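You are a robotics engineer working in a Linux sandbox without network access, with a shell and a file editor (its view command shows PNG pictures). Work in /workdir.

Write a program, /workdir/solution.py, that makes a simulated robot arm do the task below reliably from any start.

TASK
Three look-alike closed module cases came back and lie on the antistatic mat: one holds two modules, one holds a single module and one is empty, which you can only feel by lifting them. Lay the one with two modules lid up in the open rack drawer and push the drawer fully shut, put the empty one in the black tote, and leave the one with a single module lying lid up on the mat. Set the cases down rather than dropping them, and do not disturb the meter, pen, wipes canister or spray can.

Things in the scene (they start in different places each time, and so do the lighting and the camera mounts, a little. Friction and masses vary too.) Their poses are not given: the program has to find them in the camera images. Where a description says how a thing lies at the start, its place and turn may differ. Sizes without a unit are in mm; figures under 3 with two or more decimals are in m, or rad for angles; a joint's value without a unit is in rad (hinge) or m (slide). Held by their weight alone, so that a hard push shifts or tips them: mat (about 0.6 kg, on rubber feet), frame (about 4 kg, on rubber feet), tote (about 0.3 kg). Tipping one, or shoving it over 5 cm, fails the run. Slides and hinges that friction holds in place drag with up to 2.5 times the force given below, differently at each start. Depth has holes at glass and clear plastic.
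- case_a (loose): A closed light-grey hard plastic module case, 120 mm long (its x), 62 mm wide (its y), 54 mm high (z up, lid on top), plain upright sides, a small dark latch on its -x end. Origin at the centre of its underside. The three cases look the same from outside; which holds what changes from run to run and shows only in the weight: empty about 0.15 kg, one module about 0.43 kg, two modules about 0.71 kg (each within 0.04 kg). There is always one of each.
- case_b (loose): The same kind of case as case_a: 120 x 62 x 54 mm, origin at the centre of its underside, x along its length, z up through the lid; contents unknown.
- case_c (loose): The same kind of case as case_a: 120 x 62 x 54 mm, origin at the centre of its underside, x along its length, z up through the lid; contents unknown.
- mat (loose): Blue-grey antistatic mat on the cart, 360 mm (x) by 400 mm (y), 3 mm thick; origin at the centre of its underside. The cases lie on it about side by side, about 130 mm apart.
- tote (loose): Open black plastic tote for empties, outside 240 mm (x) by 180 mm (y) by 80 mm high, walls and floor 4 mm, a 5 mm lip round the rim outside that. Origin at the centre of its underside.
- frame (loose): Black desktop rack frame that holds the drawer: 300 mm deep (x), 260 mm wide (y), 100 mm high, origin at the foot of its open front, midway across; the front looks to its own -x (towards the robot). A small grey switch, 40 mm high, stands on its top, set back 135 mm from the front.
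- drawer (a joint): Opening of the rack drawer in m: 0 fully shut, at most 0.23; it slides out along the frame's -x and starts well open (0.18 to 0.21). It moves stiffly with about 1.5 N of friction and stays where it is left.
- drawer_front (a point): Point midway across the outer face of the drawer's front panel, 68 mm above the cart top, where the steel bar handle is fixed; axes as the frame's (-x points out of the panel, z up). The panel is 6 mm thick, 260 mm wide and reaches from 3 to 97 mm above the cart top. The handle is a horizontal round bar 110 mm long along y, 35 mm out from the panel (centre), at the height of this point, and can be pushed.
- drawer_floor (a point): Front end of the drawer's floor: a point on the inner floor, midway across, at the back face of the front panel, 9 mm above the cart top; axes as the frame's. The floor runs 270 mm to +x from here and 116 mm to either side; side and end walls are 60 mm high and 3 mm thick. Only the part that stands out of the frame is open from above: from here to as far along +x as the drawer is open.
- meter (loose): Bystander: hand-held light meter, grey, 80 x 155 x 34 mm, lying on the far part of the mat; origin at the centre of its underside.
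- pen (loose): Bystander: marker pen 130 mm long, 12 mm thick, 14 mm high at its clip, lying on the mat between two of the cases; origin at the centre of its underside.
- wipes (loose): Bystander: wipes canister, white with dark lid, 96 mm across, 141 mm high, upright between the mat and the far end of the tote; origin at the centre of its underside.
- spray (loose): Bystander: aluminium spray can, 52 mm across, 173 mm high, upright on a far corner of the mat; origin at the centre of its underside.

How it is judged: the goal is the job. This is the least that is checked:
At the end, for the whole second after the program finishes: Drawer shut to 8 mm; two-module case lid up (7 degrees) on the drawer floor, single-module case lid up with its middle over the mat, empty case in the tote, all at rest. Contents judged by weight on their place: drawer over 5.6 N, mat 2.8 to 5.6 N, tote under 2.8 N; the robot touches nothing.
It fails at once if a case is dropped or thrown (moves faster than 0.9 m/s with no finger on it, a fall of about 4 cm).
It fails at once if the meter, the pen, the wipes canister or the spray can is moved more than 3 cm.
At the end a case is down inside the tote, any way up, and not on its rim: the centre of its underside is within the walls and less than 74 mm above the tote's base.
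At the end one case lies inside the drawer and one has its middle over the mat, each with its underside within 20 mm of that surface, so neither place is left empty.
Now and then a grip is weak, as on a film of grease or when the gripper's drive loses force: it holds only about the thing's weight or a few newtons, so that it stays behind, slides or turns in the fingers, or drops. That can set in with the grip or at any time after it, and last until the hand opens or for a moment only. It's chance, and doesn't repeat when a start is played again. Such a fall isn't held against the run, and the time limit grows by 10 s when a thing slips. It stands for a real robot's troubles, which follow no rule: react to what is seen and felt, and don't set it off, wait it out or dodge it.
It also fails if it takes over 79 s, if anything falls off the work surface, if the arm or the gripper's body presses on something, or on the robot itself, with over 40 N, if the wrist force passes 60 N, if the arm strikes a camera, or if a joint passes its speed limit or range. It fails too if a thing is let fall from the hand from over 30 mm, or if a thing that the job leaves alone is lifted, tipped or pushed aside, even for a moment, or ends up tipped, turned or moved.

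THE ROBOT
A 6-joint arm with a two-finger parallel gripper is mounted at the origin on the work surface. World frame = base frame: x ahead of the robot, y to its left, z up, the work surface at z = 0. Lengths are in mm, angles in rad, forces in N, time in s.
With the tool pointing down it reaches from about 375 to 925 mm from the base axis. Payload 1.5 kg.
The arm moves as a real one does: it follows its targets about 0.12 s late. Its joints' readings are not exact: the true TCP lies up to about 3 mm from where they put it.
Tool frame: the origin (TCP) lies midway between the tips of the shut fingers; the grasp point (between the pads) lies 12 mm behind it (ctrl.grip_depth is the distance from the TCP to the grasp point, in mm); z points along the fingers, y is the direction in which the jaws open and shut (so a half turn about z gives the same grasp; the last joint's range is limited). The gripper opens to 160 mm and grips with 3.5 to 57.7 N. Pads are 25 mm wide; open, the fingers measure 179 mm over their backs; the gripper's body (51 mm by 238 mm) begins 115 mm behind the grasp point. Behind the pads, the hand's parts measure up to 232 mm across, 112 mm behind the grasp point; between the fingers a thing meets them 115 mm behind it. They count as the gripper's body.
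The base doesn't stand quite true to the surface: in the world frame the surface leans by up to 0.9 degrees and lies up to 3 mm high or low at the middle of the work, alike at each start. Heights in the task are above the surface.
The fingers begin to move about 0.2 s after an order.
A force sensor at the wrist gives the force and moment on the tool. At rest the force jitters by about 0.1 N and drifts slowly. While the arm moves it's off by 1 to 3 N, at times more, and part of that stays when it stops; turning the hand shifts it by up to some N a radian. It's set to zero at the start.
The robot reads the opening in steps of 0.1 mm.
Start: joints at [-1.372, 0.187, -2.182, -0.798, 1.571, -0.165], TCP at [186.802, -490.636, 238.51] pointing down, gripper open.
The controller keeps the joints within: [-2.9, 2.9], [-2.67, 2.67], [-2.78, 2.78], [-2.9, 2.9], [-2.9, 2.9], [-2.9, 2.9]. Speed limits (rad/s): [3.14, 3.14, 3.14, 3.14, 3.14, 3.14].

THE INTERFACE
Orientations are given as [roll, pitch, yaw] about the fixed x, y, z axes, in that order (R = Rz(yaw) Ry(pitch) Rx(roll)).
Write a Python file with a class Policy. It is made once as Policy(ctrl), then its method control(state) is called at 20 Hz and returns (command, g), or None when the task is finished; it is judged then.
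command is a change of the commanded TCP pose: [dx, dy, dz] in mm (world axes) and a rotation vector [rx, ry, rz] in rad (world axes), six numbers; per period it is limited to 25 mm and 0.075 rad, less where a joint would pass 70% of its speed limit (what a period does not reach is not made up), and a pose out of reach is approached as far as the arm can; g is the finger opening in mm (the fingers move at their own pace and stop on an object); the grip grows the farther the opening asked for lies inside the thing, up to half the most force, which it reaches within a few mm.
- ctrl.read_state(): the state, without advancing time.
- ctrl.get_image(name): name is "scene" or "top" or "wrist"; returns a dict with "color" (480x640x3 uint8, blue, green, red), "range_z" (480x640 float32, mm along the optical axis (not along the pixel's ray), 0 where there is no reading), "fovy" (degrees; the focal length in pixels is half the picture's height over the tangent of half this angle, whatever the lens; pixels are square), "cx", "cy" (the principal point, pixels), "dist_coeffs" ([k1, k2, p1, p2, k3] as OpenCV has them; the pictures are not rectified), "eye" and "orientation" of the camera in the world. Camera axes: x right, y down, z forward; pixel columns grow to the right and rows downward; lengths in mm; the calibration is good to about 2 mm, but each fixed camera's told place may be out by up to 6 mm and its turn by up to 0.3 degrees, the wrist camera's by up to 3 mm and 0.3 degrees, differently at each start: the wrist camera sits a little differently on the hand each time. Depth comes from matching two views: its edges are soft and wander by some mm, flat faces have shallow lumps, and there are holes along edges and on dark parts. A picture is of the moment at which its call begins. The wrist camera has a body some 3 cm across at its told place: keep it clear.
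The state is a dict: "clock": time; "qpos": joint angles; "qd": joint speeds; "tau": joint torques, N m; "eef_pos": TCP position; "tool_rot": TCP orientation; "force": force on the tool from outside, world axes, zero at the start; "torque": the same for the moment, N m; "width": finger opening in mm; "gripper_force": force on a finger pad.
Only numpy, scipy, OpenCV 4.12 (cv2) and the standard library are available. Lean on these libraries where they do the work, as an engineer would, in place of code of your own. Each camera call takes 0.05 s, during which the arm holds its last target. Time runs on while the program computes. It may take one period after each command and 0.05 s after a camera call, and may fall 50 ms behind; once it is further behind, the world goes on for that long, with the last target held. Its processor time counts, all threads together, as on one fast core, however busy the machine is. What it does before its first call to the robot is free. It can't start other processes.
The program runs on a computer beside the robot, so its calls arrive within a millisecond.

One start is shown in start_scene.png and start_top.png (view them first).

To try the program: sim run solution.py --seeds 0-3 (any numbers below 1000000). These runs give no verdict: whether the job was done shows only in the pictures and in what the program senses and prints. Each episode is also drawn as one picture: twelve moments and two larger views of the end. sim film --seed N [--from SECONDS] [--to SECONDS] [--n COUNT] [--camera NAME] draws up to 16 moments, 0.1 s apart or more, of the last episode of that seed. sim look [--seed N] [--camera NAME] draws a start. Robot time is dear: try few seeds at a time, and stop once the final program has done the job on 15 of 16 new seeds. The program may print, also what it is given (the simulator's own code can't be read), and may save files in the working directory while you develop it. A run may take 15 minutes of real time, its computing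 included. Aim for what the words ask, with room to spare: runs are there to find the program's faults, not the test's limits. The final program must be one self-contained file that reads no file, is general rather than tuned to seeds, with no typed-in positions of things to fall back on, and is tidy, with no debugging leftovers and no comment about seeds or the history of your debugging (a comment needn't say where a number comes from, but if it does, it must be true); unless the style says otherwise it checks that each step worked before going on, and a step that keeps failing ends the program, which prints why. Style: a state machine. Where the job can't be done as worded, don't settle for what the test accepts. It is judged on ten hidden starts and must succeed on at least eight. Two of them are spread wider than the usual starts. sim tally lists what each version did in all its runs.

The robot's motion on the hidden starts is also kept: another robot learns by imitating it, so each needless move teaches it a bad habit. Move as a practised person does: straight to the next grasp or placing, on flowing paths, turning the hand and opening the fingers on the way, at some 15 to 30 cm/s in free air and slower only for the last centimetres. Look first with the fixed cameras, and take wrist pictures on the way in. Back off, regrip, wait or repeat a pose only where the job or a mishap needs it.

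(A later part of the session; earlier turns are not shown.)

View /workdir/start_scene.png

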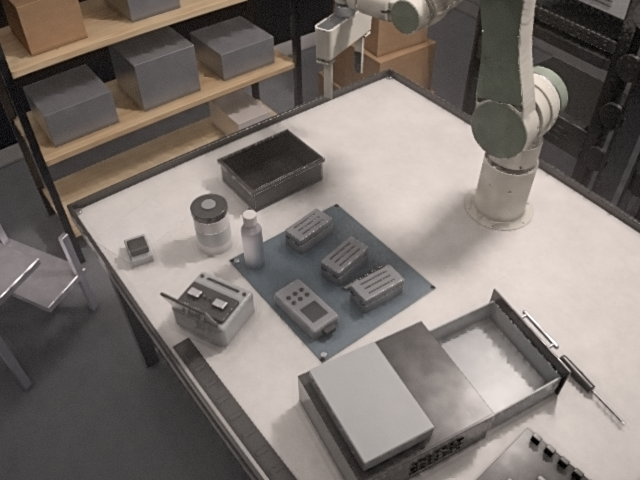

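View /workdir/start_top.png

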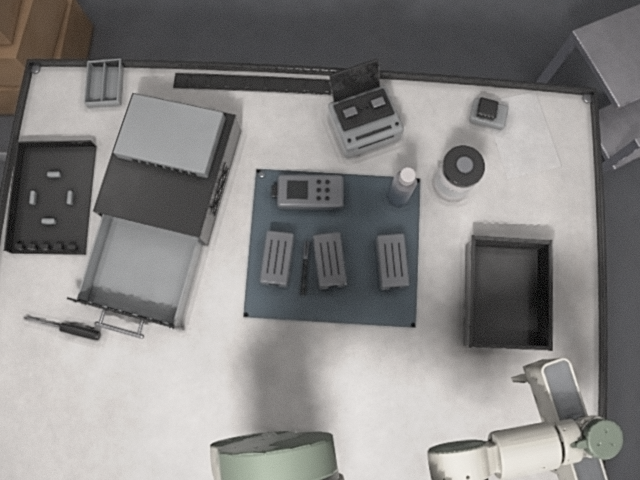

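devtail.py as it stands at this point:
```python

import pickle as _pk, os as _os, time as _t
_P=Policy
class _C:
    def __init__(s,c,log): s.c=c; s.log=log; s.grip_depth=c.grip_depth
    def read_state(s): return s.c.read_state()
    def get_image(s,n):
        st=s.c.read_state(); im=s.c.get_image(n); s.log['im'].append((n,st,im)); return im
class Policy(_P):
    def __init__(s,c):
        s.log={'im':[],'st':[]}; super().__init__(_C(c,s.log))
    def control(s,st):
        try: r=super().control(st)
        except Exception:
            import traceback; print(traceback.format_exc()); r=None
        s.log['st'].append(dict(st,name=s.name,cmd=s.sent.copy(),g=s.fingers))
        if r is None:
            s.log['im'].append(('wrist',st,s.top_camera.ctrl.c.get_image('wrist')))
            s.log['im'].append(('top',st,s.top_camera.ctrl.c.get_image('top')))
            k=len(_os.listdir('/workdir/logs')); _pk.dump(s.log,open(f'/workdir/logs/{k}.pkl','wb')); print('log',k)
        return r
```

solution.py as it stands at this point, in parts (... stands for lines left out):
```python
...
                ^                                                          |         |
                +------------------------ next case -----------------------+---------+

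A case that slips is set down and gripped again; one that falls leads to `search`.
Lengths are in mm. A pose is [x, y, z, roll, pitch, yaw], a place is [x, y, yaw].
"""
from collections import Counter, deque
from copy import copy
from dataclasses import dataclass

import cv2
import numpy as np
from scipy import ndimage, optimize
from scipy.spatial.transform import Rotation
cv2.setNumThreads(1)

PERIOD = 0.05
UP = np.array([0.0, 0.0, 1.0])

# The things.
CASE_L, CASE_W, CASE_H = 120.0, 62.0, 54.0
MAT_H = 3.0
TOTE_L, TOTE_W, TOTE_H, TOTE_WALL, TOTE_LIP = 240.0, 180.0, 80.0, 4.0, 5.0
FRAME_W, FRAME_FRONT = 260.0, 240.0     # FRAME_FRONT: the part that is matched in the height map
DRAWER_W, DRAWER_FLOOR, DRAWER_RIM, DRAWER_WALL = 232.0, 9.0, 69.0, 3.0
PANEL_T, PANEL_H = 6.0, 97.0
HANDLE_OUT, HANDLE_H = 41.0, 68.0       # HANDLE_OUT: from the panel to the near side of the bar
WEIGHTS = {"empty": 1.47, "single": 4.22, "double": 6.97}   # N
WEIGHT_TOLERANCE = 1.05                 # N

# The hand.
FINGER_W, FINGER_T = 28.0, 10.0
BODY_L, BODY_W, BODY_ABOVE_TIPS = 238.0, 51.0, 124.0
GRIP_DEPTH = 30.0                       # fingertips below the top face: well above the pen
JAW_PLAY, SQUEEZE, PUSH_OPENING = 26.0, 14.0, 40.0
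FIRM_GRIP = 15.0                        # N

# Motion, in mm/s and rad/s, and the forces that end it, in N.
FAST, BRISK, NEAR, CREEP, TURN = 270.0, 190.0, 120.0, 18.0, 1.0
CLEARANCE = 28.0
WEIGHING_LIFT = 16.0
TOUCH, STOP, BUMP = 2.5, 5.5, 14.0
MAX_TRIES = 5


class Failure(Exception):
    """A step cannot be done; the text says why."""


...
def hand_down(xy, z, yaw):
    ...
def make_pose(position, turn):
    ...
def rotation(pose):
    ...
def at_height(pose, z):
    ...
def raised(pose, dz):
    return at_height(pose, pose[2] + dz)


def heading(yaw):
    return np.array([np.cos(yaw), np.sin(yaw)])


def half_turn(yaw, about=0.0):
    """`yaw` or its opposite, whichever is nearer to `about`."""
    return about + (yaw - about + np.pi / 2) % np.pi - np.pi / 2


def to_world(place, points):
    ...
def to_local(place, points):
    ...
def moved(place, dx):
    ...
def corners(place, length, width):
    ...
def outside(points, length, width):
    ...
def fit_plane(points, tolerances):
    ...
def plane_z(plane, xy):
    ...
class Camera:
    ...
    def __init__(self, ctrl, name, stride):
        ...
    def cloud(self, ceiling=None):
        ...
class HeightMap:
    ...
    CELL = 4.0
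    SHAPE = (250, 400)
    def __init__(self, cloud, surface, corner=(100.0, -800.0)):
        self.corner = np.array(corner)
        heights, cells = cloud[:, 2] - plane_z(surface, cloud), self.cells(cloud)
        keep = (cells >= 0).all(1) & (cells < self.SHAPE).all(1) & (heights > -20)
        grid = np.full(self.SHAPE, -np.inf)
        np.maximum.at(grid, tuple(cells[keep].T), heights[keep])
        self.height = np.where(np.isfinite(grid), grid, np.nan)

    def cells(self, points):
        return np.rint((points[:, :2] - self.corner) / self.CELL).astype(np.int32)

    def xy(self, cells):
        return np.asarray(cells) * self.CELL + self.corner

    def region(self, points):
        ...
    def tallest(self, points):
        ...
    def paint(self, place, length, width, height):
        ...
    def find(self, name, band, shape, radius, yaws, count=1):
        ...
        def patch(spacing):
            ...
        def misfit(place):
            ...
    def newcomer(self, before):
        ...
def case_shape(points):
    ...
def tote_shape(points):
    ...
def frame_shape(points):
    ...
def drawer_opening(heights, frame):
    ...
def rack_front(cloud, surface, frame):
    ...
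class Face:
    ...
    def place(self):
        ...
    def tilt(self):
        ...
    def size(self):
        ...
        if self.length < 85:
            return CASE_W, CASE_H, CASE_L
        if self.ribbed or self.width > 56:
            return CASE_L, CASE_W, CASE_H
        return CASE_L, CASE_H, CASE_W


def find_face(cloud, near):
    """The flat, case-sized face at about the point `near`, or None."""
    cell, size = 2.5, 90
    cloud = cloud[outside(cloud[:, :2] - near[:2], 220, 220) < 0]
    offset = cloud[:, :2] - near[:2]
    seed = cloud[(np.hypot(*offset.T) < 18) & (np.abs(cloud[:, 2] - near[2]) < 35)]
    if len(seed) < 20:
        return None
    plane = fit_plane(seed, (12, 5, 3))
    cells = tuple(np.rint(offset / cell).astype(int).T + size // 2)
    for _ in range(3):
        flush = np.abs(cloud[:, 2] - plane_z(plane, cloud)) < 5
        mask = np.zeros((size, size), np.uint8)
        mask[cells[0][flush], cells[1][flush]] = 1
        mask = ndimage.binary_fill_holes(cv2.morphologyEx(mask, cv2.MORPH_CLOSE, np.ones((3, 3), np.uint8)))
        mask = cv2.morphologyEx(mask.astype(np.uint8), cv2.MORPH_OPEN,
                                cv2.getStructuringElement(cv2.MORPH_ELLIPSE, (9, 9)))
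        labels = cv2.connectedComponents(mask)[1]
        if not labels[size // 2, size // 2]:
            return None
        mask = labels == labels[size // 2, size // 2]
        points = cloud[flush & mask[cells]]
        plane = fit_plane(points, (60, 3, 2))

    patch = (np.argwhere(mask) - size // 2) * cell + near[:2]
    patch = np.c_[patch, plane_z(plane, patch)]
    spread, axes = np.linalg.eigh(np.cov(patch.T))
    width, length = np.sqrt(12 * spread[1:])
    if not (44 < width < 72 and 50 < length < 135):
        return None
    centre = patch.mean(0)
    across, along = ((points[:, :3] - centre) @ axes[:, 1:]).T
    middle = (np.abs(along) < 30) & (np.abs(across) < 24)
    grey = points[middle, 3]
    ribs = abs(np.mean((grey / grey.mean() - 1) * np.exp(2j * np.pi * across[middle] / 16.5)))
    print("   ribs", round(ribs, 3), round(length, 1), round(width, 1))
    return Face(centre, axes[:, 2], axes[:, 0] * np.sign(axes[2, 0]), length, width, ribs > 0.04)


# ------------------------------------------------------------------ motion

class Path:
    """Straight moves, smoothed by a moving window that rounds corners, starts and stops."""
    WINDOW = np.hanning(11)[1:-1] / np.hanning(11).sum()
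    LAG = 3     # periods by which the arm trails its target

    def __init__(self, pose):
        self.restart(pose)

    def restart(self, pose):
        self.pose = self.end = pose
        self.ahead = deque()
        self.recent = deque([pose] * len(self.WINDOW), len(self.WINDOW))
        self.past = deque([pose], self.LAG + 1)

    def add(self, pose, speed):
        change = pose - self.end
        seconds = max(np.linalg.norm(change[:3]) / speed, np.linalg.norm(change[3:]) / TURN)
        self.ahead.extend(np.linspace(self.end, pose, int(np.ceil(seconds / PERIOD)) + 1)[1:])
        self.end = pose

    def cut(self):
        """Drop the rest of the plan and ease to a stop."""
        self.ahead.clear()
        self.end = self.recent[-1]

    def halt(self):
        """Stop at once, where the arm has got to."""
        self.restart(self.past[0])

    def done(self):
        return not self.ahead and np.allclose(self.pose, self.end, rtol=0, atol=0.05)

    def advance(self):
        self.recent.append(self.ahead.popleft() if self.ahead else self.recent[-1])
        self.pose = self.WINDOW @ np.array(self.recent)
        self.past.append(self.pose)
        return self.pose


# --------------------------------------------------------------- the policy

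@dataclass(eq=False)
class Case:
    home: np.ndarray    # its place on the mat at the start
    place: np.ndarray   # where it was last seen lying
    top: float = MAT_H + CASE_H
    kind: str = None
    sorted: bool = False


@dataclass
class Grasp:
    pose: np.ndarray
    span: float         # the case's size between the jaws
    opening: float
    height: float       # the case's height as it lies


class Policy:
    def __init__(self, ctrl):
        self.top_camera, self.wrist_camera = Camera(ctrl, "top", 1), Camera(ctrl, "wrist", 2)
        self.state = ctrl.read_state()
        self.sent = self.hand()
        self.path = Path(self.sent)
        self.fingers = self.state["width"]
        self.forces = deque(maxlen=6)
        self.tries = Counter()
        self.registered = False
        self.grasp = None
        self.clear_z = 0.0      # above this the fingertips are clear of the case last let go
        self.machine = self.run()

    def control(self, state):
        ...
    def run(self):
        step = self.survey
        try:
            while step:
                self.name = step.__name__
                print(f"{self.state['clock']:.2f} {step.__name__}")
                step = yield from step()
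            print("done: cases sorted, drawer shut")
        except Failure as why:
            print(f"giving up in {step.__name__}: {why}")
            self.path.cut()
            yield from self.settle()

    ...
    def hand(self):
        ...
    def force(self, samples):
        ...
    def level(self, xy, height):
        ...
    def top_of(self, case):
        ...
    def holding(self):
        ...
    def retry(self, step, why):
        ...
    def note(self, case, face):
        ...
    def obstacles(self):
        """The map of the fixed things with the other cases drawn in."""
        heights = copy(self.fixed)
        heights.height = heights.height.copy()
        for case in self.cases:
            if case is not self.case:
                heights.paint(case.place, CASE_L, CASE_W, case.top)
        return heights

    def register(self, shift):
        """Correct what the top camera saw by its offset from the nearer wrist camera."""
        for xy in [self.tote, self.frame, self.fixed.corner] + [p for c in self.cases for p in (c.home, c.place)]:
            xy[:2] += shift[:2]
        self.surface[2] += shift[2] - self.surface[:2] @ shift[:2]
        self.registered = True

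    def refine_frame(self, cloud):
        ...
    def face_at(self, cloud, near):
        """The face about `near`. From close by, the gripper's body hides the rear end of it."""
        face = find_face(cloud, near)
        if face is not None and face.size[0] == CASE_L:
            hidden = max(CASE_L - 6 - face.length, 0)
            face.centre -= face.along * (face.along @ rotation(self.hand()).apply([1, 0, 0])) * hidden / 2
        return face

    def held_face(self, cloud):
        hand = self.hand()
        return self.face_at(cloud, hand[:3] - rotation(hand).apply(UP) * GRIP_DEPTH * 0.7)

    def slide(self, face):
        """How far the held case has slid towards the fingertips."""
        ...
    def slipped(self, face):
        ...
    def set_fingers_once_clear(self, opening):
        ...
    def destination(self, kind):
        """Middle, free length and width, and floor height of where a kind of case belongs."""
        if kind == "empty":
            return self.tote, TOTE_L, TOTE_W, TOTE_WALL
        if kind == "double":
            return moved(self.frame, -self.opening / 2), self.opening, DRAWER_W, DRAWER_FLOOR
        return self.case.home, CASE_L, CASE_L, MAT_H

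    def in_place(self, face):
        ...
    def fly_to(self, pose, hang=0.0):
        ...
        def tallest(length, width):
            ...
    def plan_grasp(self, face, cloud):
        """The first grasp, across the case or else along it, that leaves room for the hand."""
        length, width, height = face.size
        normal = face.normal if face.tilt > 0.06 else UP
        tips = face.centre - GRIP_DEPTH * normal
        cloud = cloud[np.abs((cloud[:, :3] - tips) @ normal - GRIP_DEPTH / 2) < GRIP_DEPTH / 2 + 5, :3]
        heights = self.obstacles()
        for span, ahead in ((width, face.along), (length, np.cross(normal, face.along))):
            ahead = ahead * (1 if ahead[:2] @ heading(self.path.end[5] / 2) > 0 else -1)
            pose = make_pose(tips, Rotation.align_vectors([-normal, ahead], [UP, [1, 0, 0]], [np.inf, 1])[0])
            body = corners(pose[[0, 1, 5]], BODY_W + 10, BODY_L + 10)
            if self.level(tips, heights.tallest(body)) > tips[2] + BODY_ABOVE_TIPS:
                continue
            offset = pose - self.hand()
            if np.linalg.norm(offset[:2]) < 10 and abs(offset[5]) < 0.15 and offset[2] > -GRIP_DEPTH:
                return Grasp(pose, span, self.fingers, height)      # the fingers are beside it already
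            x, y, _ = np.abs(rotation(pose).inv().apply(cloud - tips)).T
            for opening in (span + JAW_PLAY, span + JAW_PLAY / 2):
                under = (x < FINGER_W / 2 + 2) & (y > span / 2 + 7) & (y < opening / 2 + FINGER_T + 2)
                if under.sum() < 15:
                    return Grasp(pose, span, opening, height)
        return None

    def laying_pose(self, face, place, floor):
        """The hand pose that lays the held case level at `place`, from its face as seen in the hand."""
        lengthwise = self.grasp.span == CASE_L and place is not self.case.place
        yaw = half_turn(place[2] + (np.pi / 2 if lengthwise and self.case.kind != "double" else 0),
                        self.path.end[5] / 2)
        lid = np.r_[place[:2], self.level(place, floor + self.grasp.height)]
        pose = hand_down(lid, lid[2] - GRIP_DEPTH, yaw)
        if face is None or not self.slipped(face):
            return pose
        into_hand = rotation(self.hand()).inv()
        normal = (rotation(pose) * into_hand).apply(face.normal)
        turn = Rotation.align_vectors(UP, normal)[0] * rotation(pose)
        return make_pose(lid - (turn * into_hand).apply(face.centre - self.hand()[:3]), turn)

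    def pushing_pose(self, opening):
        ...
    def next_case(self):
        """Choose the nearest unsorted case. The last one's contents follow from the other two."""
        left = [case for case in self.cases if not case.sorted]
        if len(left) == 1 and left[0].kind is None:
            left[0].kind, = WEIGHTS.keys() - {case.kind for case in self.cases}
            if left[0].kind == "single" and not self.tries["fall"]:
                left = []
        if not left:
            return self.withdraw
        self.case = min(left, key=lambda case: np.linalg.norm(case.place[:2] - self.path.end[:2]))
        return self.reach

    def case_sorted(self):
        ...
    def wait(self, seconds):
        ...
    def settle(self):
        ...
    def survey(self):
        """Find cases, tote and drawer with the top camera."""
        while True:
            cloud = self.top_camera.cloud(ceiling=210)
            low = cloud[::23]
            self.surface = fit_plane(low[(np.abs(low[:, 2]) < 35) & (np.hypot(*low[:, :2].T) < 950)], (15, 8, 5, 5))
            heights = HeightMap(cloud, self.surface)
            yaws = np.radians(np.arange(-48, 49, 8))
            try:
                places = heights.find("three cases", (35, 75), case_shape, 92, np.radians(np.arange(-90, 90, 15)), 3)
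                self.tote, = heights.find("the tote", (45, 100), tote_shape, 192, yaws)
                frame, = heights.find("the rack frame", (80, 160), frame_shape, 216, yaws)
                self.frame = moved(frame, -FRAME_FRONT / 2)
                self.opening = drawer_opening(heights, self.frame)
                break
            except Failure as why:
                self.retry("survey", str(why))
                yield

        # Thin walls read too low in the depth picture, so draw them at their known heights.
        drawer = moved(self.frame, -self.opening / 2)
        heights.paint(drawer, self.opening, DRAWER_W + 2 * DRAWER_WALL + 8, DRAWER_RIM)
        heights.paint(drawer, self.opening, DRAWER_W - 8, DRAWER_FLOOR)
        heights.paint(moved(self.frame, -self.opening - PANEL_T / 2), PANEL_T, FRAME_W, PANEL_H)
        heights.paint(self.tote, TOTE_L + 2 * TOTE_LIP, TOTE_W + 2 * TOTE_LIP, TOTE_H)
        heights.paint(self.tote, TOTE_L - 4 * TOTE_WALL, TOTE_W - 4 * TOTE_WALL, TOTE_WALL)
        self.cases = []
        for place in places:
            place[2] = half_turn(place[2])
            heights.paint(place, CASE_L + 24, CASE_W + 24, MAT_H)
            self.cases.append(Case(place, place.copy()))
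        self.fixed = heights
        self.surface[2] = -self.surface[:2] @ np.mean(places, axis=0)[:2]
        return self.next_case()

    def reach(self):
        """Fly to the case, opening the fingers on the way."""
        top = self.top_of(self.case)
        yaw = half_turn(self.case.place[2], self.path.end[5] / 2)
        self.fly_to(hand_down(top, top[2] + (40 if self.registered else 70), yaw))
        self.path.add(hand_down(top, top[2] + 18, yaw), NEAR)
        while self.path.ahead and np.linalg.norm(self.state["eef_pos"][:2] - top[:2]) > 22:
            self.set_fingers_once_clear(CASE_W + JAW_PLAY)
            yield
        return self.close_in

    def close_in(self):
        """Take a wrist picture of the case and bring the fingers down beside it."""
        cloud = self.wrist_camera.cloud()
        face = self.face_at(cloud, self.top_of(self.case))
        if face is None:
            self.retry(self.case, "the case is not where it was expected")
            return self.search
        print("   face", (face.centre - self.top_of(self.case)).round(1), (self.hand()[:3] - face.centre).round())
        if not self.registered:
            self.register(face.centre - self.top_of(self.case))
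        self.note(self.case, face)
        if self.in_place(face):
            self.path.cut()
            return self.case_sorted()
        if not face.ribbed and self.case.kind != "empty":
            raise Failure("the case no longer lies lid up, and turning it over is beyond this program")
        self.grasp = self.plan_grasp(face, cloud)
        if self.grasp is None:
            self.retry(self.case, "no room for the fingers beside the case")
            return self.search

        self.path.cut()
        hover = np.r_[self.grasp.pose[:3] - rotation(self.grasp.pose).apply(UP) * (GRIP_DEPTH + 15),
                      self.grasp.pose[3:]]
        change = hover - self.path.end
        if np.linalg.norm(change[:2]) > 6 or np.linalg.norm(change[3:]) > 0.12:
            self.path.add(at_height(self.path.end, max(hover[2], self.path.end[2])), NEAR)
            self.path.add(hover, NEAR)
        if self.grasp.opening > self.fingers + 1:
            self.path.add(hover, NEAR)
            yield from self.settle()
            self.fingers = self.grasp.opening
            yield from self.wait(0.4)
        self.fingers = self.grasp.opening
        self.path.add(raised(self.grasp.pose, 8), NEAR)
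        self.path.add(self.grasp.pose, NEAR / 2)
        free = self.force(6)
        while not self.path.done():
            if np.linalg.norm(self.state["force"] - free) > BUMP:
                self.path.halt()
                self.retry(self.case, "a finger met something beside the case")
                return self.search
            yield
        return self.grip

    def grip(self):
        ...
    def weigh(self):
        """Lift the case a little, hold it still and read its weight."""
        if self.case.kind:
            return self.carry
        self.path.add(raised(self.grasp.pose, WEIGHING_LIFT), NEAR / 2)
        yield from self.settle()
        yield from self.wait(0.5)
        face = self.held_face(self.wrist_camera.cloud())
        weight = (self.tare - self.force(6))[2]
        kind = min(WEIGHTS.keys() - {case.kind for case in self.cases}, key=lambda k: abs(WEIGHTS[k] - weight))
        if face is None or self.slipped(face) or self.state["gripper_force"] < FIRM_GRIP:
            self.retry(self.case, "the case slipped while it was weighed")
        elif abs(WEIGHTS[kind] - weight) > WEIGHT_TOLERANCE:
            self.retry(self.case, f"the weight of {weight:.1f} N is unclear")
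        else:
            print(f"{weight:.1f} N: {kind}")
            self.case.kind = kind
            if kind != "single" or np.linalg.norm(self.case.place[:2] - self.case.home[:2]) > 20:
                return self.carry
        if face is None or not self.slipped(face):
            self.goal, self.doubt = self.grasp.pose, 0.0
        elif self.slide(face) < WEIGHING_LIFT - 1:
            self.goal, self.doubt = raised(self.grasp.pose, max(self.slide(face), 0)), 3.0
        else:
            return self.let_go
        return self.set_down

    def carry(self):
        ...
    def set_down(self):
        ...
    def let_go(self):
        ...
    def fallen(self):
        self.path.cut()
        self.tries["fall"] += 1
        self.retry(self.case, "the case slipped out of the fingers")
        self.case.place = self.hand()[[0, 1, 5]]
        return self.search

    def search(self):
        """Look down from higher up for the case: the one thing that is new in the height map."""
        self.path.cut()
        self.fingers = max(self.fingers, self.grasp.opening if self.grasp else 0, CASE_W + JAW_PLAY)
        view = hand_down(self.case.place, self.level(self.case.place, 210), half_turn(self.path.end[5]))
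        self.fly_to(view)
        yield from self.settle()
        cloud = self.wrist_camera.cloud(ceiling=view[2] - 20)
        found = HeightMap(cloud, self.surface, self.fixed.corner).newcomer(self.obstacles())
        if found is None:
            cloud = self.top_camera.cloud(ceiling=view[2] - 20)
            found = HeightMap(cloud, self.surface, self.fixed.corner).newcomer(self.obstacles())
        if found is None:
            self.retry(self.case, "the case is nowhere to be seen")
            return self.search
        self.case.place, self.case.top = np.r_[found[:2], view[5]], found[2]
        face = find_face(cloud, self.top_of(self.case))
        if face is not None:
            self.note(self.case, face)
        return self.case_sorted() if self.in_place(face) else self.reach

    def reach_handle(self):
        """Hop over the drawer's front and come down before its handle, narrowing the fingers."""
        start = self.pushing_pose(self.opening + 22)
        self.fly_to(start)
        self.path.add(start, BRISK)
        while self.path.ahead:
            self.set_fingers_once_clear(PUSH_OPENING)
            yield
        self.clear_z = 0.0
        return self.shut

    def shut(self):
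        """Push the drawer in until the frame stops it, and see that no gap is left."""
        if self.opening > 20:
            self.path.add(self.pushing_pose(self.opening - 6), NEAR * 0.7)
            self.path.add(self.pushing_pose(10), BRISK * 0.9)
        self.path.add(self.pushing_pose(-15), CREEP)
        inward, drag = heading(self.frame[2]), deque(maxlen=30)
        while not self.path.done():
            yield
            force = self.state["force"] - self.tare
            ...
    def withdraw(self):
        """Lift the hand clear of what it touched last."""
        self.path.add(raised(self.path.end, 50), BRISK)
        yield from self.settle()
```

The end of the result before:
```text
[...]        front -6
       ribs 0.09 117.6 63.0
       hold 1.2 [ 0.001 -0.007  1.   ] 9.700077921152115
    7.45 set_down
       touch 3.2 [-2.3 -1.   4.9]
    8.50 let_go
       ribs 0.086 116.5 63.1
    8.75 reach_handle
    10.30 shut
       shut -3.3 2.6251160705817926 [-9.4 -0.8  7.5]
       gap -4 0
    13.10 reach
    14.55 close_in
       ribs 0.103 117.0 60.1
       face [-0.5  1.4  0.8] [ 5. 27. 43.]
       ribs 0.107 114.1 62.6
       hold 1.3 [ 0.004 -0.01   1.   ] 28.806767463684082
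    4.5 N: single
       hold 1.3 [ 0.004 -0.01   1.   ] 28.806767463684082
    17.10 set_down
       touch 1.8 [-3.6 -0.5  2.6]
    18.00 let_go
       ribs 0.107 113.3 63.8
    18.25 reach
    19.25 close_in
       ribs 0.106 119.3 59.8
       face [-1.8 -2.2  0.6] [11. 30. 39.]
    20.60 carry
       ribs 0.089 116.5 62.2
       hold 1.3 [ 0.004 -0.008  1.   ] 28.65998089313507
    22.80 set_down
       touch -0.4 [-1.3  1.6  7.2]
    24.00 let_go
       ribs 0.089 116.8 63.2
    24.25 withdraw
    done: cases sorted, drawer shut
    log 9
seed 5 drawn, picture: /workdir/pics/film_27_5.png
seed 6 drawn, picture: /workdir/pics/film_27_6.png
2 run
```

```bash
cd /workdir; for a in "('double',26,0.6) 6" "('double',38,0.6) 7" "('empty',22,0.6) 3"; do set -- $a; echo "$1" > inject.txt;  sim run dev.py --seeds $2 | grep -vE "^    [0-9.]+ (grip|weigh)$|hold|touch"; done
```

```text
seed 6: ran (37.15 s, 0.1 s of it while the program computed)
  peaks (forces smoothed over 0.04 s; joint_speed as a share of its limit): {'wrist_N': 18.95, 'joint_speed': 0.5}
  printed:
    0.00 survey
    0.00 reach
    2.00 close_in
       ribs 0.107 116.4 60.0
       face [ 4.4  4.6 -0.5] [-18. -19.  75.]
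       ribs 0.087 114.4 62.5
    7.2 N: double
    4.80 carry
    INJECT 6.1 [506.13330363 -36.92900641 122.53469346]
    the case slipped out of the fingers; trying again
    6.75 search
       ribs 0.029 122.2 69.4
    7.65 reach
    8.85 close_in
    the case is not where it was expected; trying again
    8.85 search
       ribs 0.05 121.3 51.9
    9.85 reach
    10.65 close_in
       ribs 0.105 119.1 63.0
       face [-8.5  4.6  2.3] [  5. -23.  67.]
    14.25 carry
       front -6
       ribs 0.101 119.4 62.0
    16.65 set_down
    17.65 let_go
       ribs 0.103 123.5 61.8
    17.90 reach_handle
    19.45 shut
       shut -3.1 2.3926598911874466 [-11.1  -0.4   9.1]
       gap -4 0
    22.25 reach
    23.70 close_in
       ribs 0.105 117.7 60.4
       face [-0.5  0.9  0.8] [ 5. 28. 43.]
       ribs 0.105 115.1 62.1
    4.5 N: single
    26.25 set_down
    27.15 let_go
       ribs 0.107 113.4 63.2
    27.40 reach
    28.40 close_in
    the case is not where it was expected; trying again
    28.40 search
       ribs 0.111 116.1 61.0
    29.40 reach
    29.95 close_in
       ribs 0.11 116.9 60.2
       face [-0.3  0.   0.3] [  5.  19. 107.]
    31.45 carry
       ribs 0.092 114.9 62.4
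    33.50 set_down
    34.75 let_go
       ribs 0.089 113.7 64.0
    35.00 withdraw
    done: cases sorted, drawer shut
    log 10
seed 6 drawn, picture: /workdir/pics/film_28_6.png
1 run
seed 7: ran (29.78 s, 0.08 s of it while the program computed)
  peaks (forces smoothed over 0.04 s; joint_speed as a share of its limit): {'wrist_N': 17.02, 'joint_speed': 0.32}
  printed:
    0.00 survey
    0.00 reach
    1.83 close_in
       ribs 0.113 118.2 60.3
       face [-1.1  7.1 -3.3] [-15. -17.  78.]
       ribs 0.114 112.2 62.8
    6.8 N: double
    4.68 carry
    INJECT 6.5833 [494.60464042 -12.0678912  156.7231098 ]
    the case slipped out of the fingers; trying again
    7.23 search
       ribs 0.072 110.6 55.9
    8.03 reach
    8.73 close_in
       ribs 0.109 118.9 59.3
       face [-5.5 -2.7  0.8] [ 5. 24. 81.]
    10.23 carry
       front -2
       ribs 0.095 111.2 62.5
    11.98 set_down
    13.08 let_go
       ribs 0.093 111.3 63.8
    13.33 reach_handle
    14.83 shut
       shut -3.2 1.9864712000362483 [-9.5 -1.5  8.1]
       gap -4 0
    17.48 reach
    19.13 close_in
       ribs 0.111 118.1 57.6
       face [ 5.2 -2.8  0.4] [-4. 32. 43.]
       ribs 0.108 111.7 62.6
    1.6 N: empty
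    21.68 carry
       ribs 0.112 112.2 63.0
    24.33 set_down
    25.28 let_go
       ribs 0.111 110.2 63.3
    25.53 reach
    27.63 close_in
       ribs 0.107 117.3 60.6
       face [ 2.1 -2.5  0.2] [ -2. -11.  51.]
    27.63 withdraw
    done: cases sorted, drawer shut
    log 11
seed 7 drawn, picture: /workdir/pics/film_29_7.png
1 run
seed 3: ran (22.8 s, 0.05 s of it while the program computed)
  peaks (forces smoothed over 0.04 s; joint_speed as a share of its limit): {'wrist_N': 19.39, 'joint_speed': 0.23}
  printed:
    0.00 survey
    0.00 reach
    2.10 close_in
       ribs 0.113 116.3 59.9
       face [-0.6  6.8 -0.5] [-15. -20.  74.]
       ribs 0.117 113.6 61.4
    1.4 N: empty
    4.90 carry
    INJECT 6.0 [ 531.01346543 -302.05230467  132.66767696]
    6.60 set_down
    the case slipped out of the fingers; trying again
    6.70 search
       ribs 0.046 113.6 51.8
    7.70 reach
    9.50 close_in
       ribs 0.113 117.2 59.7
       face [-2.  -1.   0.6] [  2. -20.  56.]
       ribs 0.122 113.6 61.3
    7.5 N: double
    12.10 carry
       front -4
       ribs 0.12 112.8 61.8
    14.10 set_down
    15.15 let_go
       ribs 0.118 113.1 62.7
    15.40 reach_handle
    16.85 shut
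       shut -1.7 3.9094170203174015 [-10.   -3.3   9.2]
       gap -6 0.0
    19.35 reach
    20.65 close_in
       ribs 0.119 116.7 59.4
       face [2.6 0.5 0.7] [ 4. 29. 43.]
    20.65 withdraw
    done: cases sorted, drawer shut
    log 12
seed 3 drawn, picture: /workdir/pics/film_30_3.png
1 run
```

```bash
cd /workdir; sim film --seed 6 --from 6.2 --to 15 --n 16 --camera scene; python3 - <<'E'
import pickle,cv2,numpy as np
I=[]
for k,ts in ((10,(7,11)),(10,(28,29.5)),(11,(7.5,9)),(12,(7,8))):
    L=pickle.load(open(f'/workdir/logs/{k}.pkl','rb'))
    for n,st,im in L['im']:
        if ts[0]<st['clock']<ts[1]:
            c=im['color'].copy(); cv2.putText(c,f"{k} {st['clock']:.2f}",(5,25),0,.8,(0,255,255),2); I.append(c)
I=(I+[I[0]*0]*9)[:9]
cv2.imwrite('/workdir/pics/w.png',np.vstack([np.hstack(I[r*3:r*3+3]) for r in range(3)]))
E
```

View /workdir/pics/w.png

```text
picture: /workdir/pics/part_0_6.png
```

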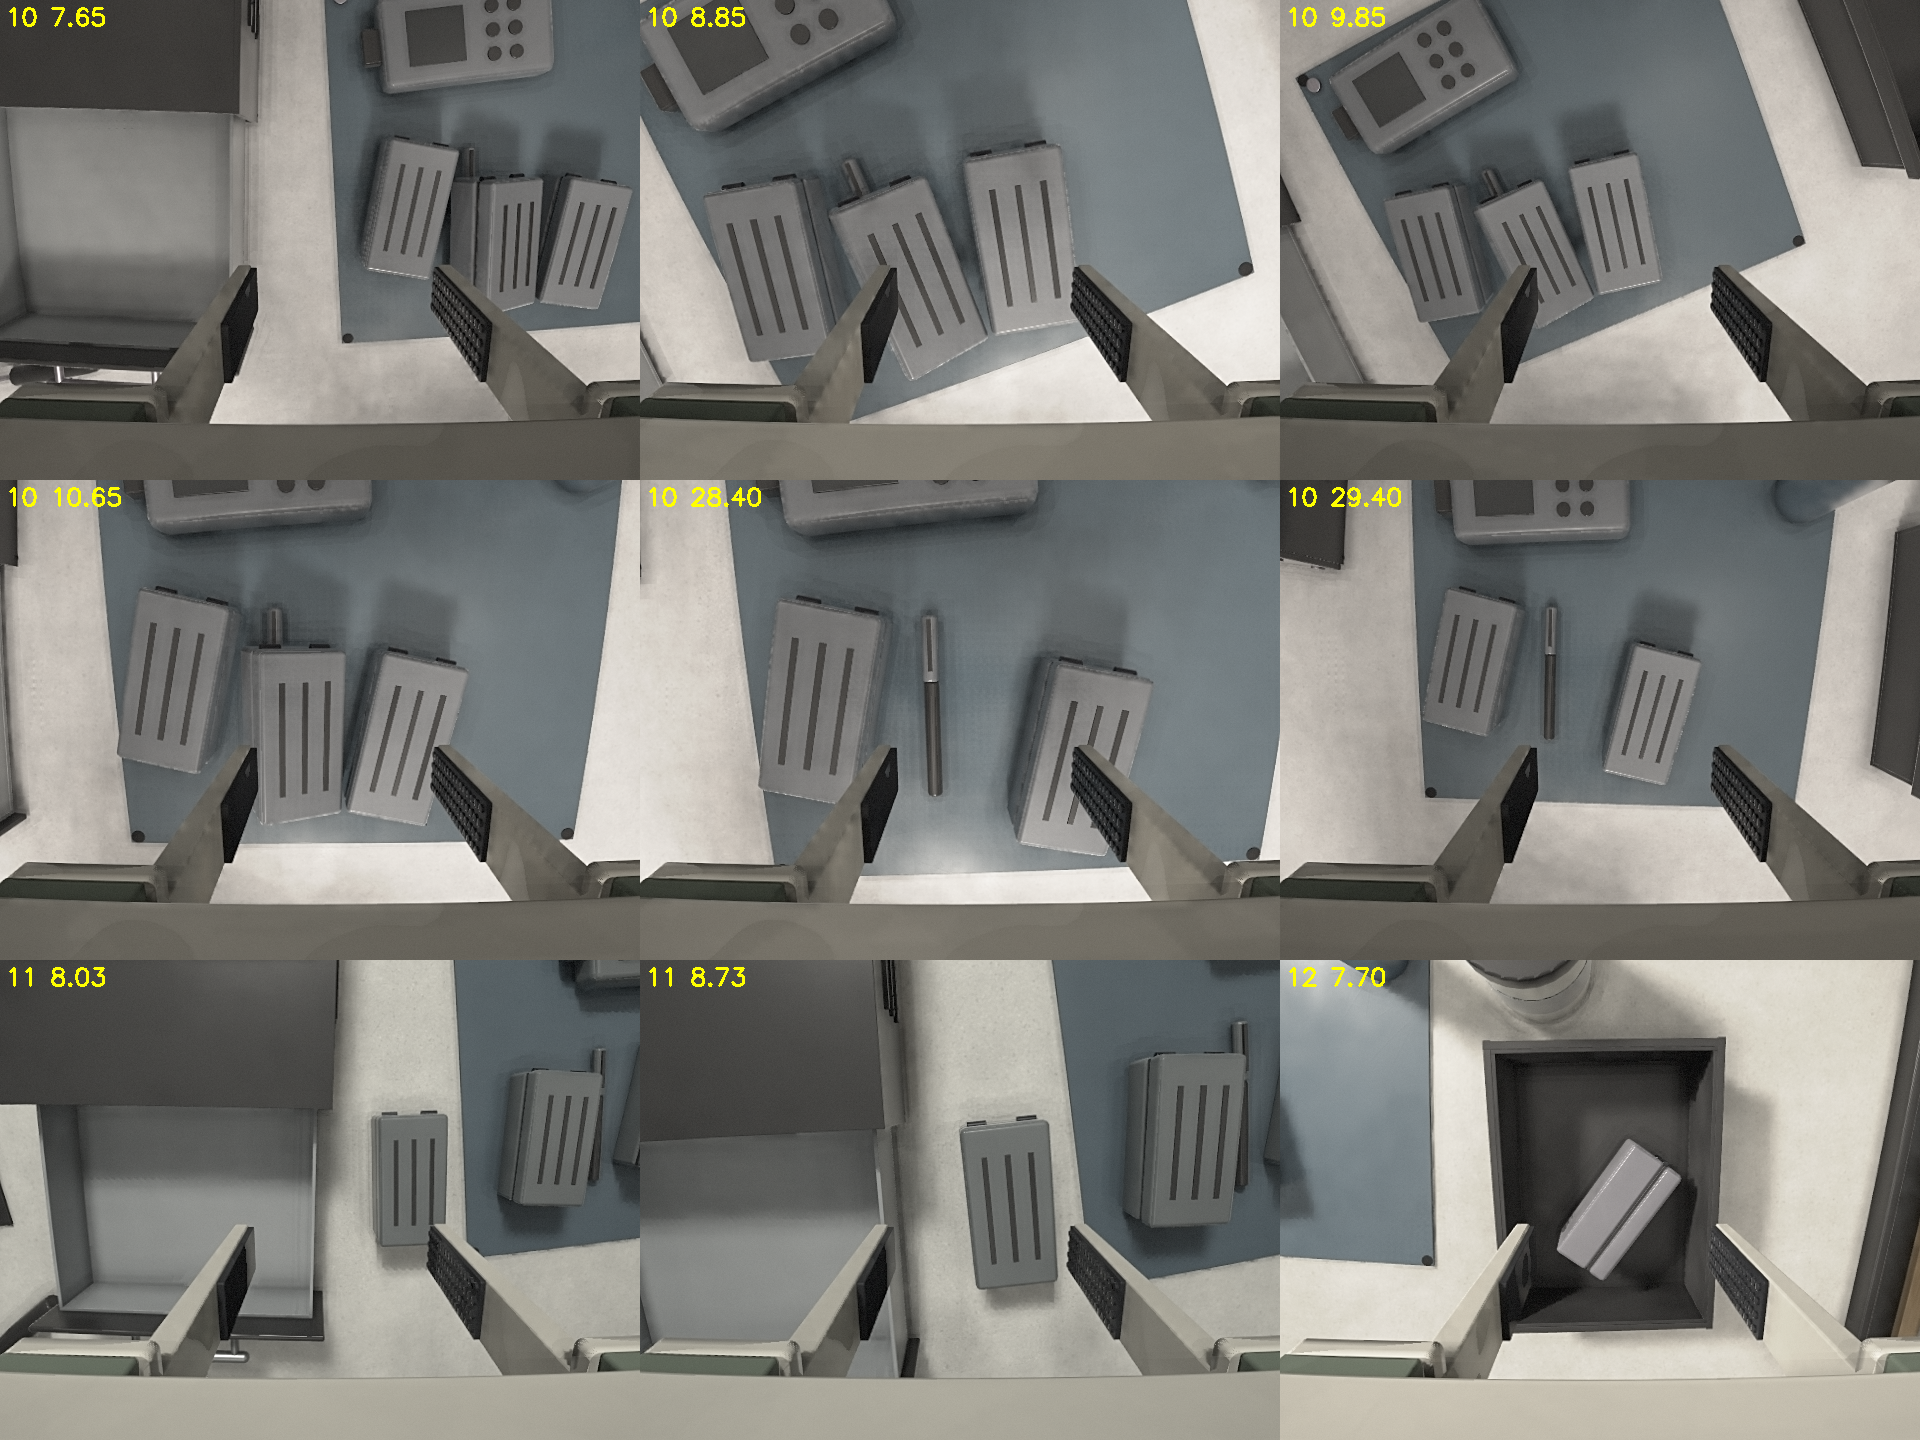

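```bash
cd /workdir; python3 - <<'E'
import re
s=open('solution.py').read()
def rep(a,b,n=1):
    global s
    assert s.count(a)==n,(s.count(a),a)
    s=s.replace(a,b)
def between(a,b,new):
    global s
    i=s.index(a); j=s.index(b,i); s=s[:i]+new+s[j:]
# ribs
between("    middle = (np.abs(along) < 30)","\n\n# ------------------------------------------------------------------ motion",'''    middle = np.abs(along) < 35
    ribbed = all(rib_contrast(across[middle] - rib, points[middle, 3]) > 0.035 for rib in (-RIB_PITCH, 0, RIB_PITCH))
    return Face(centre, axes[:, 2], axes[:, 0] * np.sign(axes[2, 0]), length, width, ribbed)
''')
rep('''def find_face(cloud, near):''','''def rib_contrast(across, grey):
    """Strength of a dark line within half a rib pitch of across = 0."""
    strip = np.abs(across) < RIB_PITCH / 2
    if strip.sum() < 10:
        return 0.0
    shade = grey[strip] / max(grey[strip].mean(), 1) - 1
    return abs(np.mean(shade * np.exp(2j * np.pi * across[strip] / RIB_PITCH)))


def find_face(cloud, near):''')
rep("MAT_H = 3.0\n","RIB_PITCH = 16.5                        # between the three dark ribs of a lid\nMAT_H = 3.0\n")
rep("(35, 75), case_shape","(39, 75), case_shape")
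rep("MAX_TRIES = 5","MAX_TRIES = 6")
rep("JAW_PLAY, SQUEEZE, PUSH_OPENING = 26.0, 14.0, 40.0","JAW_PLAY, SQUEEZE, PUSH_OPENING, FULL_OPENING = 26.0, 14.0, 40.0, 160.0")
rep("WEIGHING_LIFT = 16.0","WEIGHING_LIFT, SEARCH_HEIGHT = 16.0, 230.0")
# map copy
rep('''    def cells(self, points):''','''    def copy(self):
        return deepcopy(self)

    def cells(self, points):''')
rep("from copy import copy","from copy import deepcopy")
rep('''        heights = copy(self.fixed)
        heights.height = heights.height.copy()
''','''        heights = self.fixed.copy()
''')
# homes
rep("    home: np.ndarray    # its place on the mat at the start\n","")
rep("self.cases.append(Case(place, place.copy()))","self.cases.append(Case(place.copy()))")
rep("        self.fixed = heights\n","        self.fixed, self.mat_spots = heights, places\n")
rep("[self.tote, self.frame, self.fixed.corner] + [p for c in self.cases for p in (c.home, c.place)]:","[self.tote, self.frame, self.fixed.corner, *self.mat_spots, *(case.place for case in self.cases)]:")
rep('''        return self.case.home, CASE_L, CASE_L, MAT_H
''','''
        def taken_and_distance(spot):
            taken = any(distance(spot, case.place) < 80 for case in self.cases if case is not self.case)
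            return taken, distance(spot, self.case.place)

        return min(self.mat_spots, key=taken_and_distance), CASE_L, CASE_L, MAT_H
''')
rep('''def half_turn(''','''def distance(a, b):
    """Horizontal distance between two points, places or poses."""
    return np.linalg.norm(a[:2] - b[:2])


def half_turn(''')
rep("np.linalg.norm(case.place[:2] - self.path.end[:2])","distance(case.place, self.path.end)")
rep('np.linalg.norm(self.state["eef_pos"][:2] - top[:2])','distance(self.state["eef_pos"], top)')
rep('''class Grasp:
    pose: np.ndarray
    span: float         # the case's size between the jaws
    opening: float
    height: float       # the case's height as it lies
''','''class Grasp:
    face: Face          # as seen before the case was gripped
    pose: np.ndarray
    span: float         # the case's size between the jaws
    opening: float

    @property
    def height(self):
        return self.face.size[2]
''')
rep("Grasp(pose, span, self.fingers, height)","Grasp(face, pose, span, self.fingers)")
rep("Grasp(pose, span, opening, height)","Grasp(face, pose, span, opening)")
rep("length, width, height = face.size","length, width, _ = face.size")
rep('''            if kind != "single" or np.linalg.norm(self.case.place[:2] - self.case.home[:2]) > 20:
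''','''            if not self.in_place(self.grasp.face) and (self.grasp.face.ribbed or kind == "empty"):
''')
rep('''        if not face.ribbed and self.case.kind != "empty":
            raise Failure("the case no longer lies lid up, and turning it over is beyond this program")''','''        if not face.ribbed and self.case.kind in ("single", "double"):
            raise Failure("a loaded case no longer lies lid up, and this program cannot turn it over")''')
rep('''        lengthwise = self.grasp.span == CASE_L and place is not self.case.place
        yaw = half_turn(place[2] + (np.pi / 2 if lengthwise and self.case.kind != "double" else 0),
                        self.path.end[5] / 2)
''','''        # A case held by its ends goes into the drawer crosswise, where the fingers have more room.
        quarter_turn = self.grasp.span == CASE_L and self.case.kind != "double"
        yaw = half_turn(place[2] + quarter_turn * np.pi / 2, self.path.end[5] / 2)
''')
rep("(40 if self.registered else 70)","(46 if self.registered else 70)")
rep("top[2] + 18, yaw","top[2] + 15, yaw")
rep('''        self.tries["fall"] += 1
''','''        self.had_fall = True
''')
rep('not self.tries["fall"]','not self.had_fall')
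rep("        self.registered = False\n        self.grasp = None\n","        self.registered = self.had_fall = False\n")
between("    def search(self):","    def reach_handle",'''    def search(self):
        """Look down from higher up for the lost case, and for any that it has knocked aside."""
        self.path.cut()
        view = hand_down(self.case.place, self.level(self.case.place, SEARCH_HEIGHT), half_turn(self.path.end[5]))
        self.fly_to(view)
        self.clear_z = view[2] - 80
        while not self.path.done():
            self.set_fingers_once_clear(FULL_OPENING)
            yield
        yield from self.wait(0.3)
        self.clear_z = 0.0

        faces = self.loose_faces(self.wrist_camera.cloud(ceiling=view[2] - 20))
        others = [case for case in self.cases if case is not self.case]
        strays = [face for face in faces if all(distance(face.centre, case.place) > 15 for case in others)]
        if not strays:
            self.retry(self.case, "the case cannot be made out from here")
            seen = HeightMap(self.top_camera.cloud(ceiling=view[2] - 20), self.surface)
            spot = seen.newcomer(self.obstacles())
            if spot is not None:
                self.case.place = np.r_[spot[:2], view[5]]
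            return self.search
        if len(strays) == 1:
            self.note(self.case, strays[0])
            if self.in_place(strays[0]):
                return self.case_sorted()

        # The cases look alike, so whichever has moved must be weighed anew.
        missing = [case for case in others if not (case.sorted and case.kind != "single")
                   and all(distance(face.centre, case.place) > 15 for face in faces)]
        missing.sort(key=lambda case: distance(case.place, view))
        for case, face in zip([self.case] + missing, strays):
            self.note(case, face)
            case.kind, case.sorted = None, False
        return self.next_case()

''')
rep('''    def held_face(self, cloud):''','''    def loose_faces(self, cloud):
        """The upper faces of all cases in a cloud, the highest first."""
        seen, known = HeightMap(cloud, self.surface, self.fixed.corner), self.fixed.copy()
        faces = []
        for _ in range(8):
            spot = seen.newcomer(known)
            if spot is None:
                break
            known.paint(np.r_[spot[:2], 0], 40, 40, np.inf)
            face = find_face(cloud, np.r_[spot[:2], self.level(spot, spot[2])])
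            if face is not None and all(distance(face.centre, other.centre) > 25 for other in faces):
                known.paint(face.place, face.size[0], face.size[1], np.inf)
                faces.append(face)
        return sorted(faces, key=lambda face: -face.centre[2])

    def held_face(self, cloud):''')
rep("self.path.add(raised(self.path.end, 50), BRISK)","self.path.add(raised(self.path.end, 60), BRISK)")
# debugging prints out
s=re.sub(r'\n *print\("   [^\n]*','',s)
rep('''                self.name = step.__name__
                print(f"{self.state['clock']:.2f} {step.__name__}")
''','')
open('solution.py','w').write(s)
d=open('devtail.py').read()
d=d.replace("        s.log['st'].append","        g=s.machine.gi_yieldfrom; nm=g.__name__ if g else 'end'\n        if nm!=getattr(s,'name',''): print(f\"{st['clock']:.2f} {nm}\")\n        s.name=nm\n        s.log['st'].append")
open('devtail.py','w').write(d)
E
cat > c.py <<'E'
import pickle,sys,time,numpy as np,cv2,solution as S
np.set_printoptions(precision=1,suppress=True,linewidth=200)
rc=S.rib_contrast; vals=[]
def rc2(a,g): v=rc(a,g); vals.append(round(v,3)); return 1 if True else v
S.rib_contrast=rc2
import os
mins=[]
for f in sorted(os.listdir('logs')):
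    L=pickle.load(open(f'logs/{f}','rb'))
    class C:
        def get_image(s,n): return s.im
        def read_state(s): return L['st'][0]
    c=C(); c.im=L['im'][0][2]; p=S.Policy(c)
    try: next(p.survey())
    except StopIteration: pass
    for n,st,im in L['im']:
        if n!='wrist': continue
        c.im=im; p.state=st; vals.clear()
        if st['eef_pos'][2]>190:
            t=time.time(); F=p.loose_faces(p.wrist_camera.cloud(190)); print(f,round(st['clock'],2),[(x.centre,round(x.length),round(x.width),round(np.degrees(x.tilt))) for x in F],np.array(vals)*100,round(time.time()-t,2))
        else:
            x=p.held_face(p.wrist_camera.cloud())
            if x: mins.append(min(vals))
print(np.sort(mins)[:12]*100,len(mins))
E
python3 c.py
```

```text
0.pkl 1.98 [(array([534.8, -14. ,  56. ]), 115, 61, 1), (array([ 516.9, -145.7,   54.7]), 117, 60, 1), (array([ 510.9, -270.6,   53.6]), 115, 58, 1)] [11.8 11.9 12.3  9.4 10.1  9.7  8.9  8.4  8.9] 0.12
1.pkl 1.99 [(array([433. ,  77. ,  57.8]), 113, 61, 1), (array([466.6, -57.3,  56.1]), 103, 59, 1), (array([ 438.7, -183.2,   54.4]), 118, 59, 1)] [ 6.2  5.2  5.1 10.1 10.2  9.3 10.1 10.7 10.2] 0.12
10.pkl 7.65 [(array([503.2, -27.9,  63.2]), 113, 61, 22), (array([537.5,  67.2,  56.8]), 114, 58, 0), (array([491.5, -91.8,  55.3]), 123, 69, 0)] [ 2.4  2.5  1.8  3.9  1.7  2.5  9.7 10.5  9.5] 0.1
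10.pkl 9.85 [(array([507.8, -29.3,  63.1]), 119, 52, 23), (array([536.8,  65.9,  58. ]), 115, 61, 1), (array([494.5, -96.5,  56.3]), 115, 60, 1)] [12.4 10.2 11.9 11.6 11.9 11.   4.1  2.9  7.2] 0.1
10.pkl 29.4 [(array([534.6,  64.6,  57.8]), 117, 60, 1), (array([494.8, -96.8,  56.2]), 117, 60, 1)] [12.  10.1 11.3 10.9 11.8 10.7] 0.08
11.pkl 8.03 [(array([516.9, -43.1,  53.4]), 116, 60, 0), (array([497.1,  93.1,  51.2]), 110, 56, 0)] [12.  13.3 12.4  5.6  5.4  6.1] 0.07
12.pkl 7.7 [(array([ 485.7, -456.2,   62.3]), 114, 52, 1)] [6.2 9.5 1.9] 0.05
[6.2 7.2 7.3 7.3 7.5 7.6 7.6 7.8 7.9 8.  8.  8.1] 76
```

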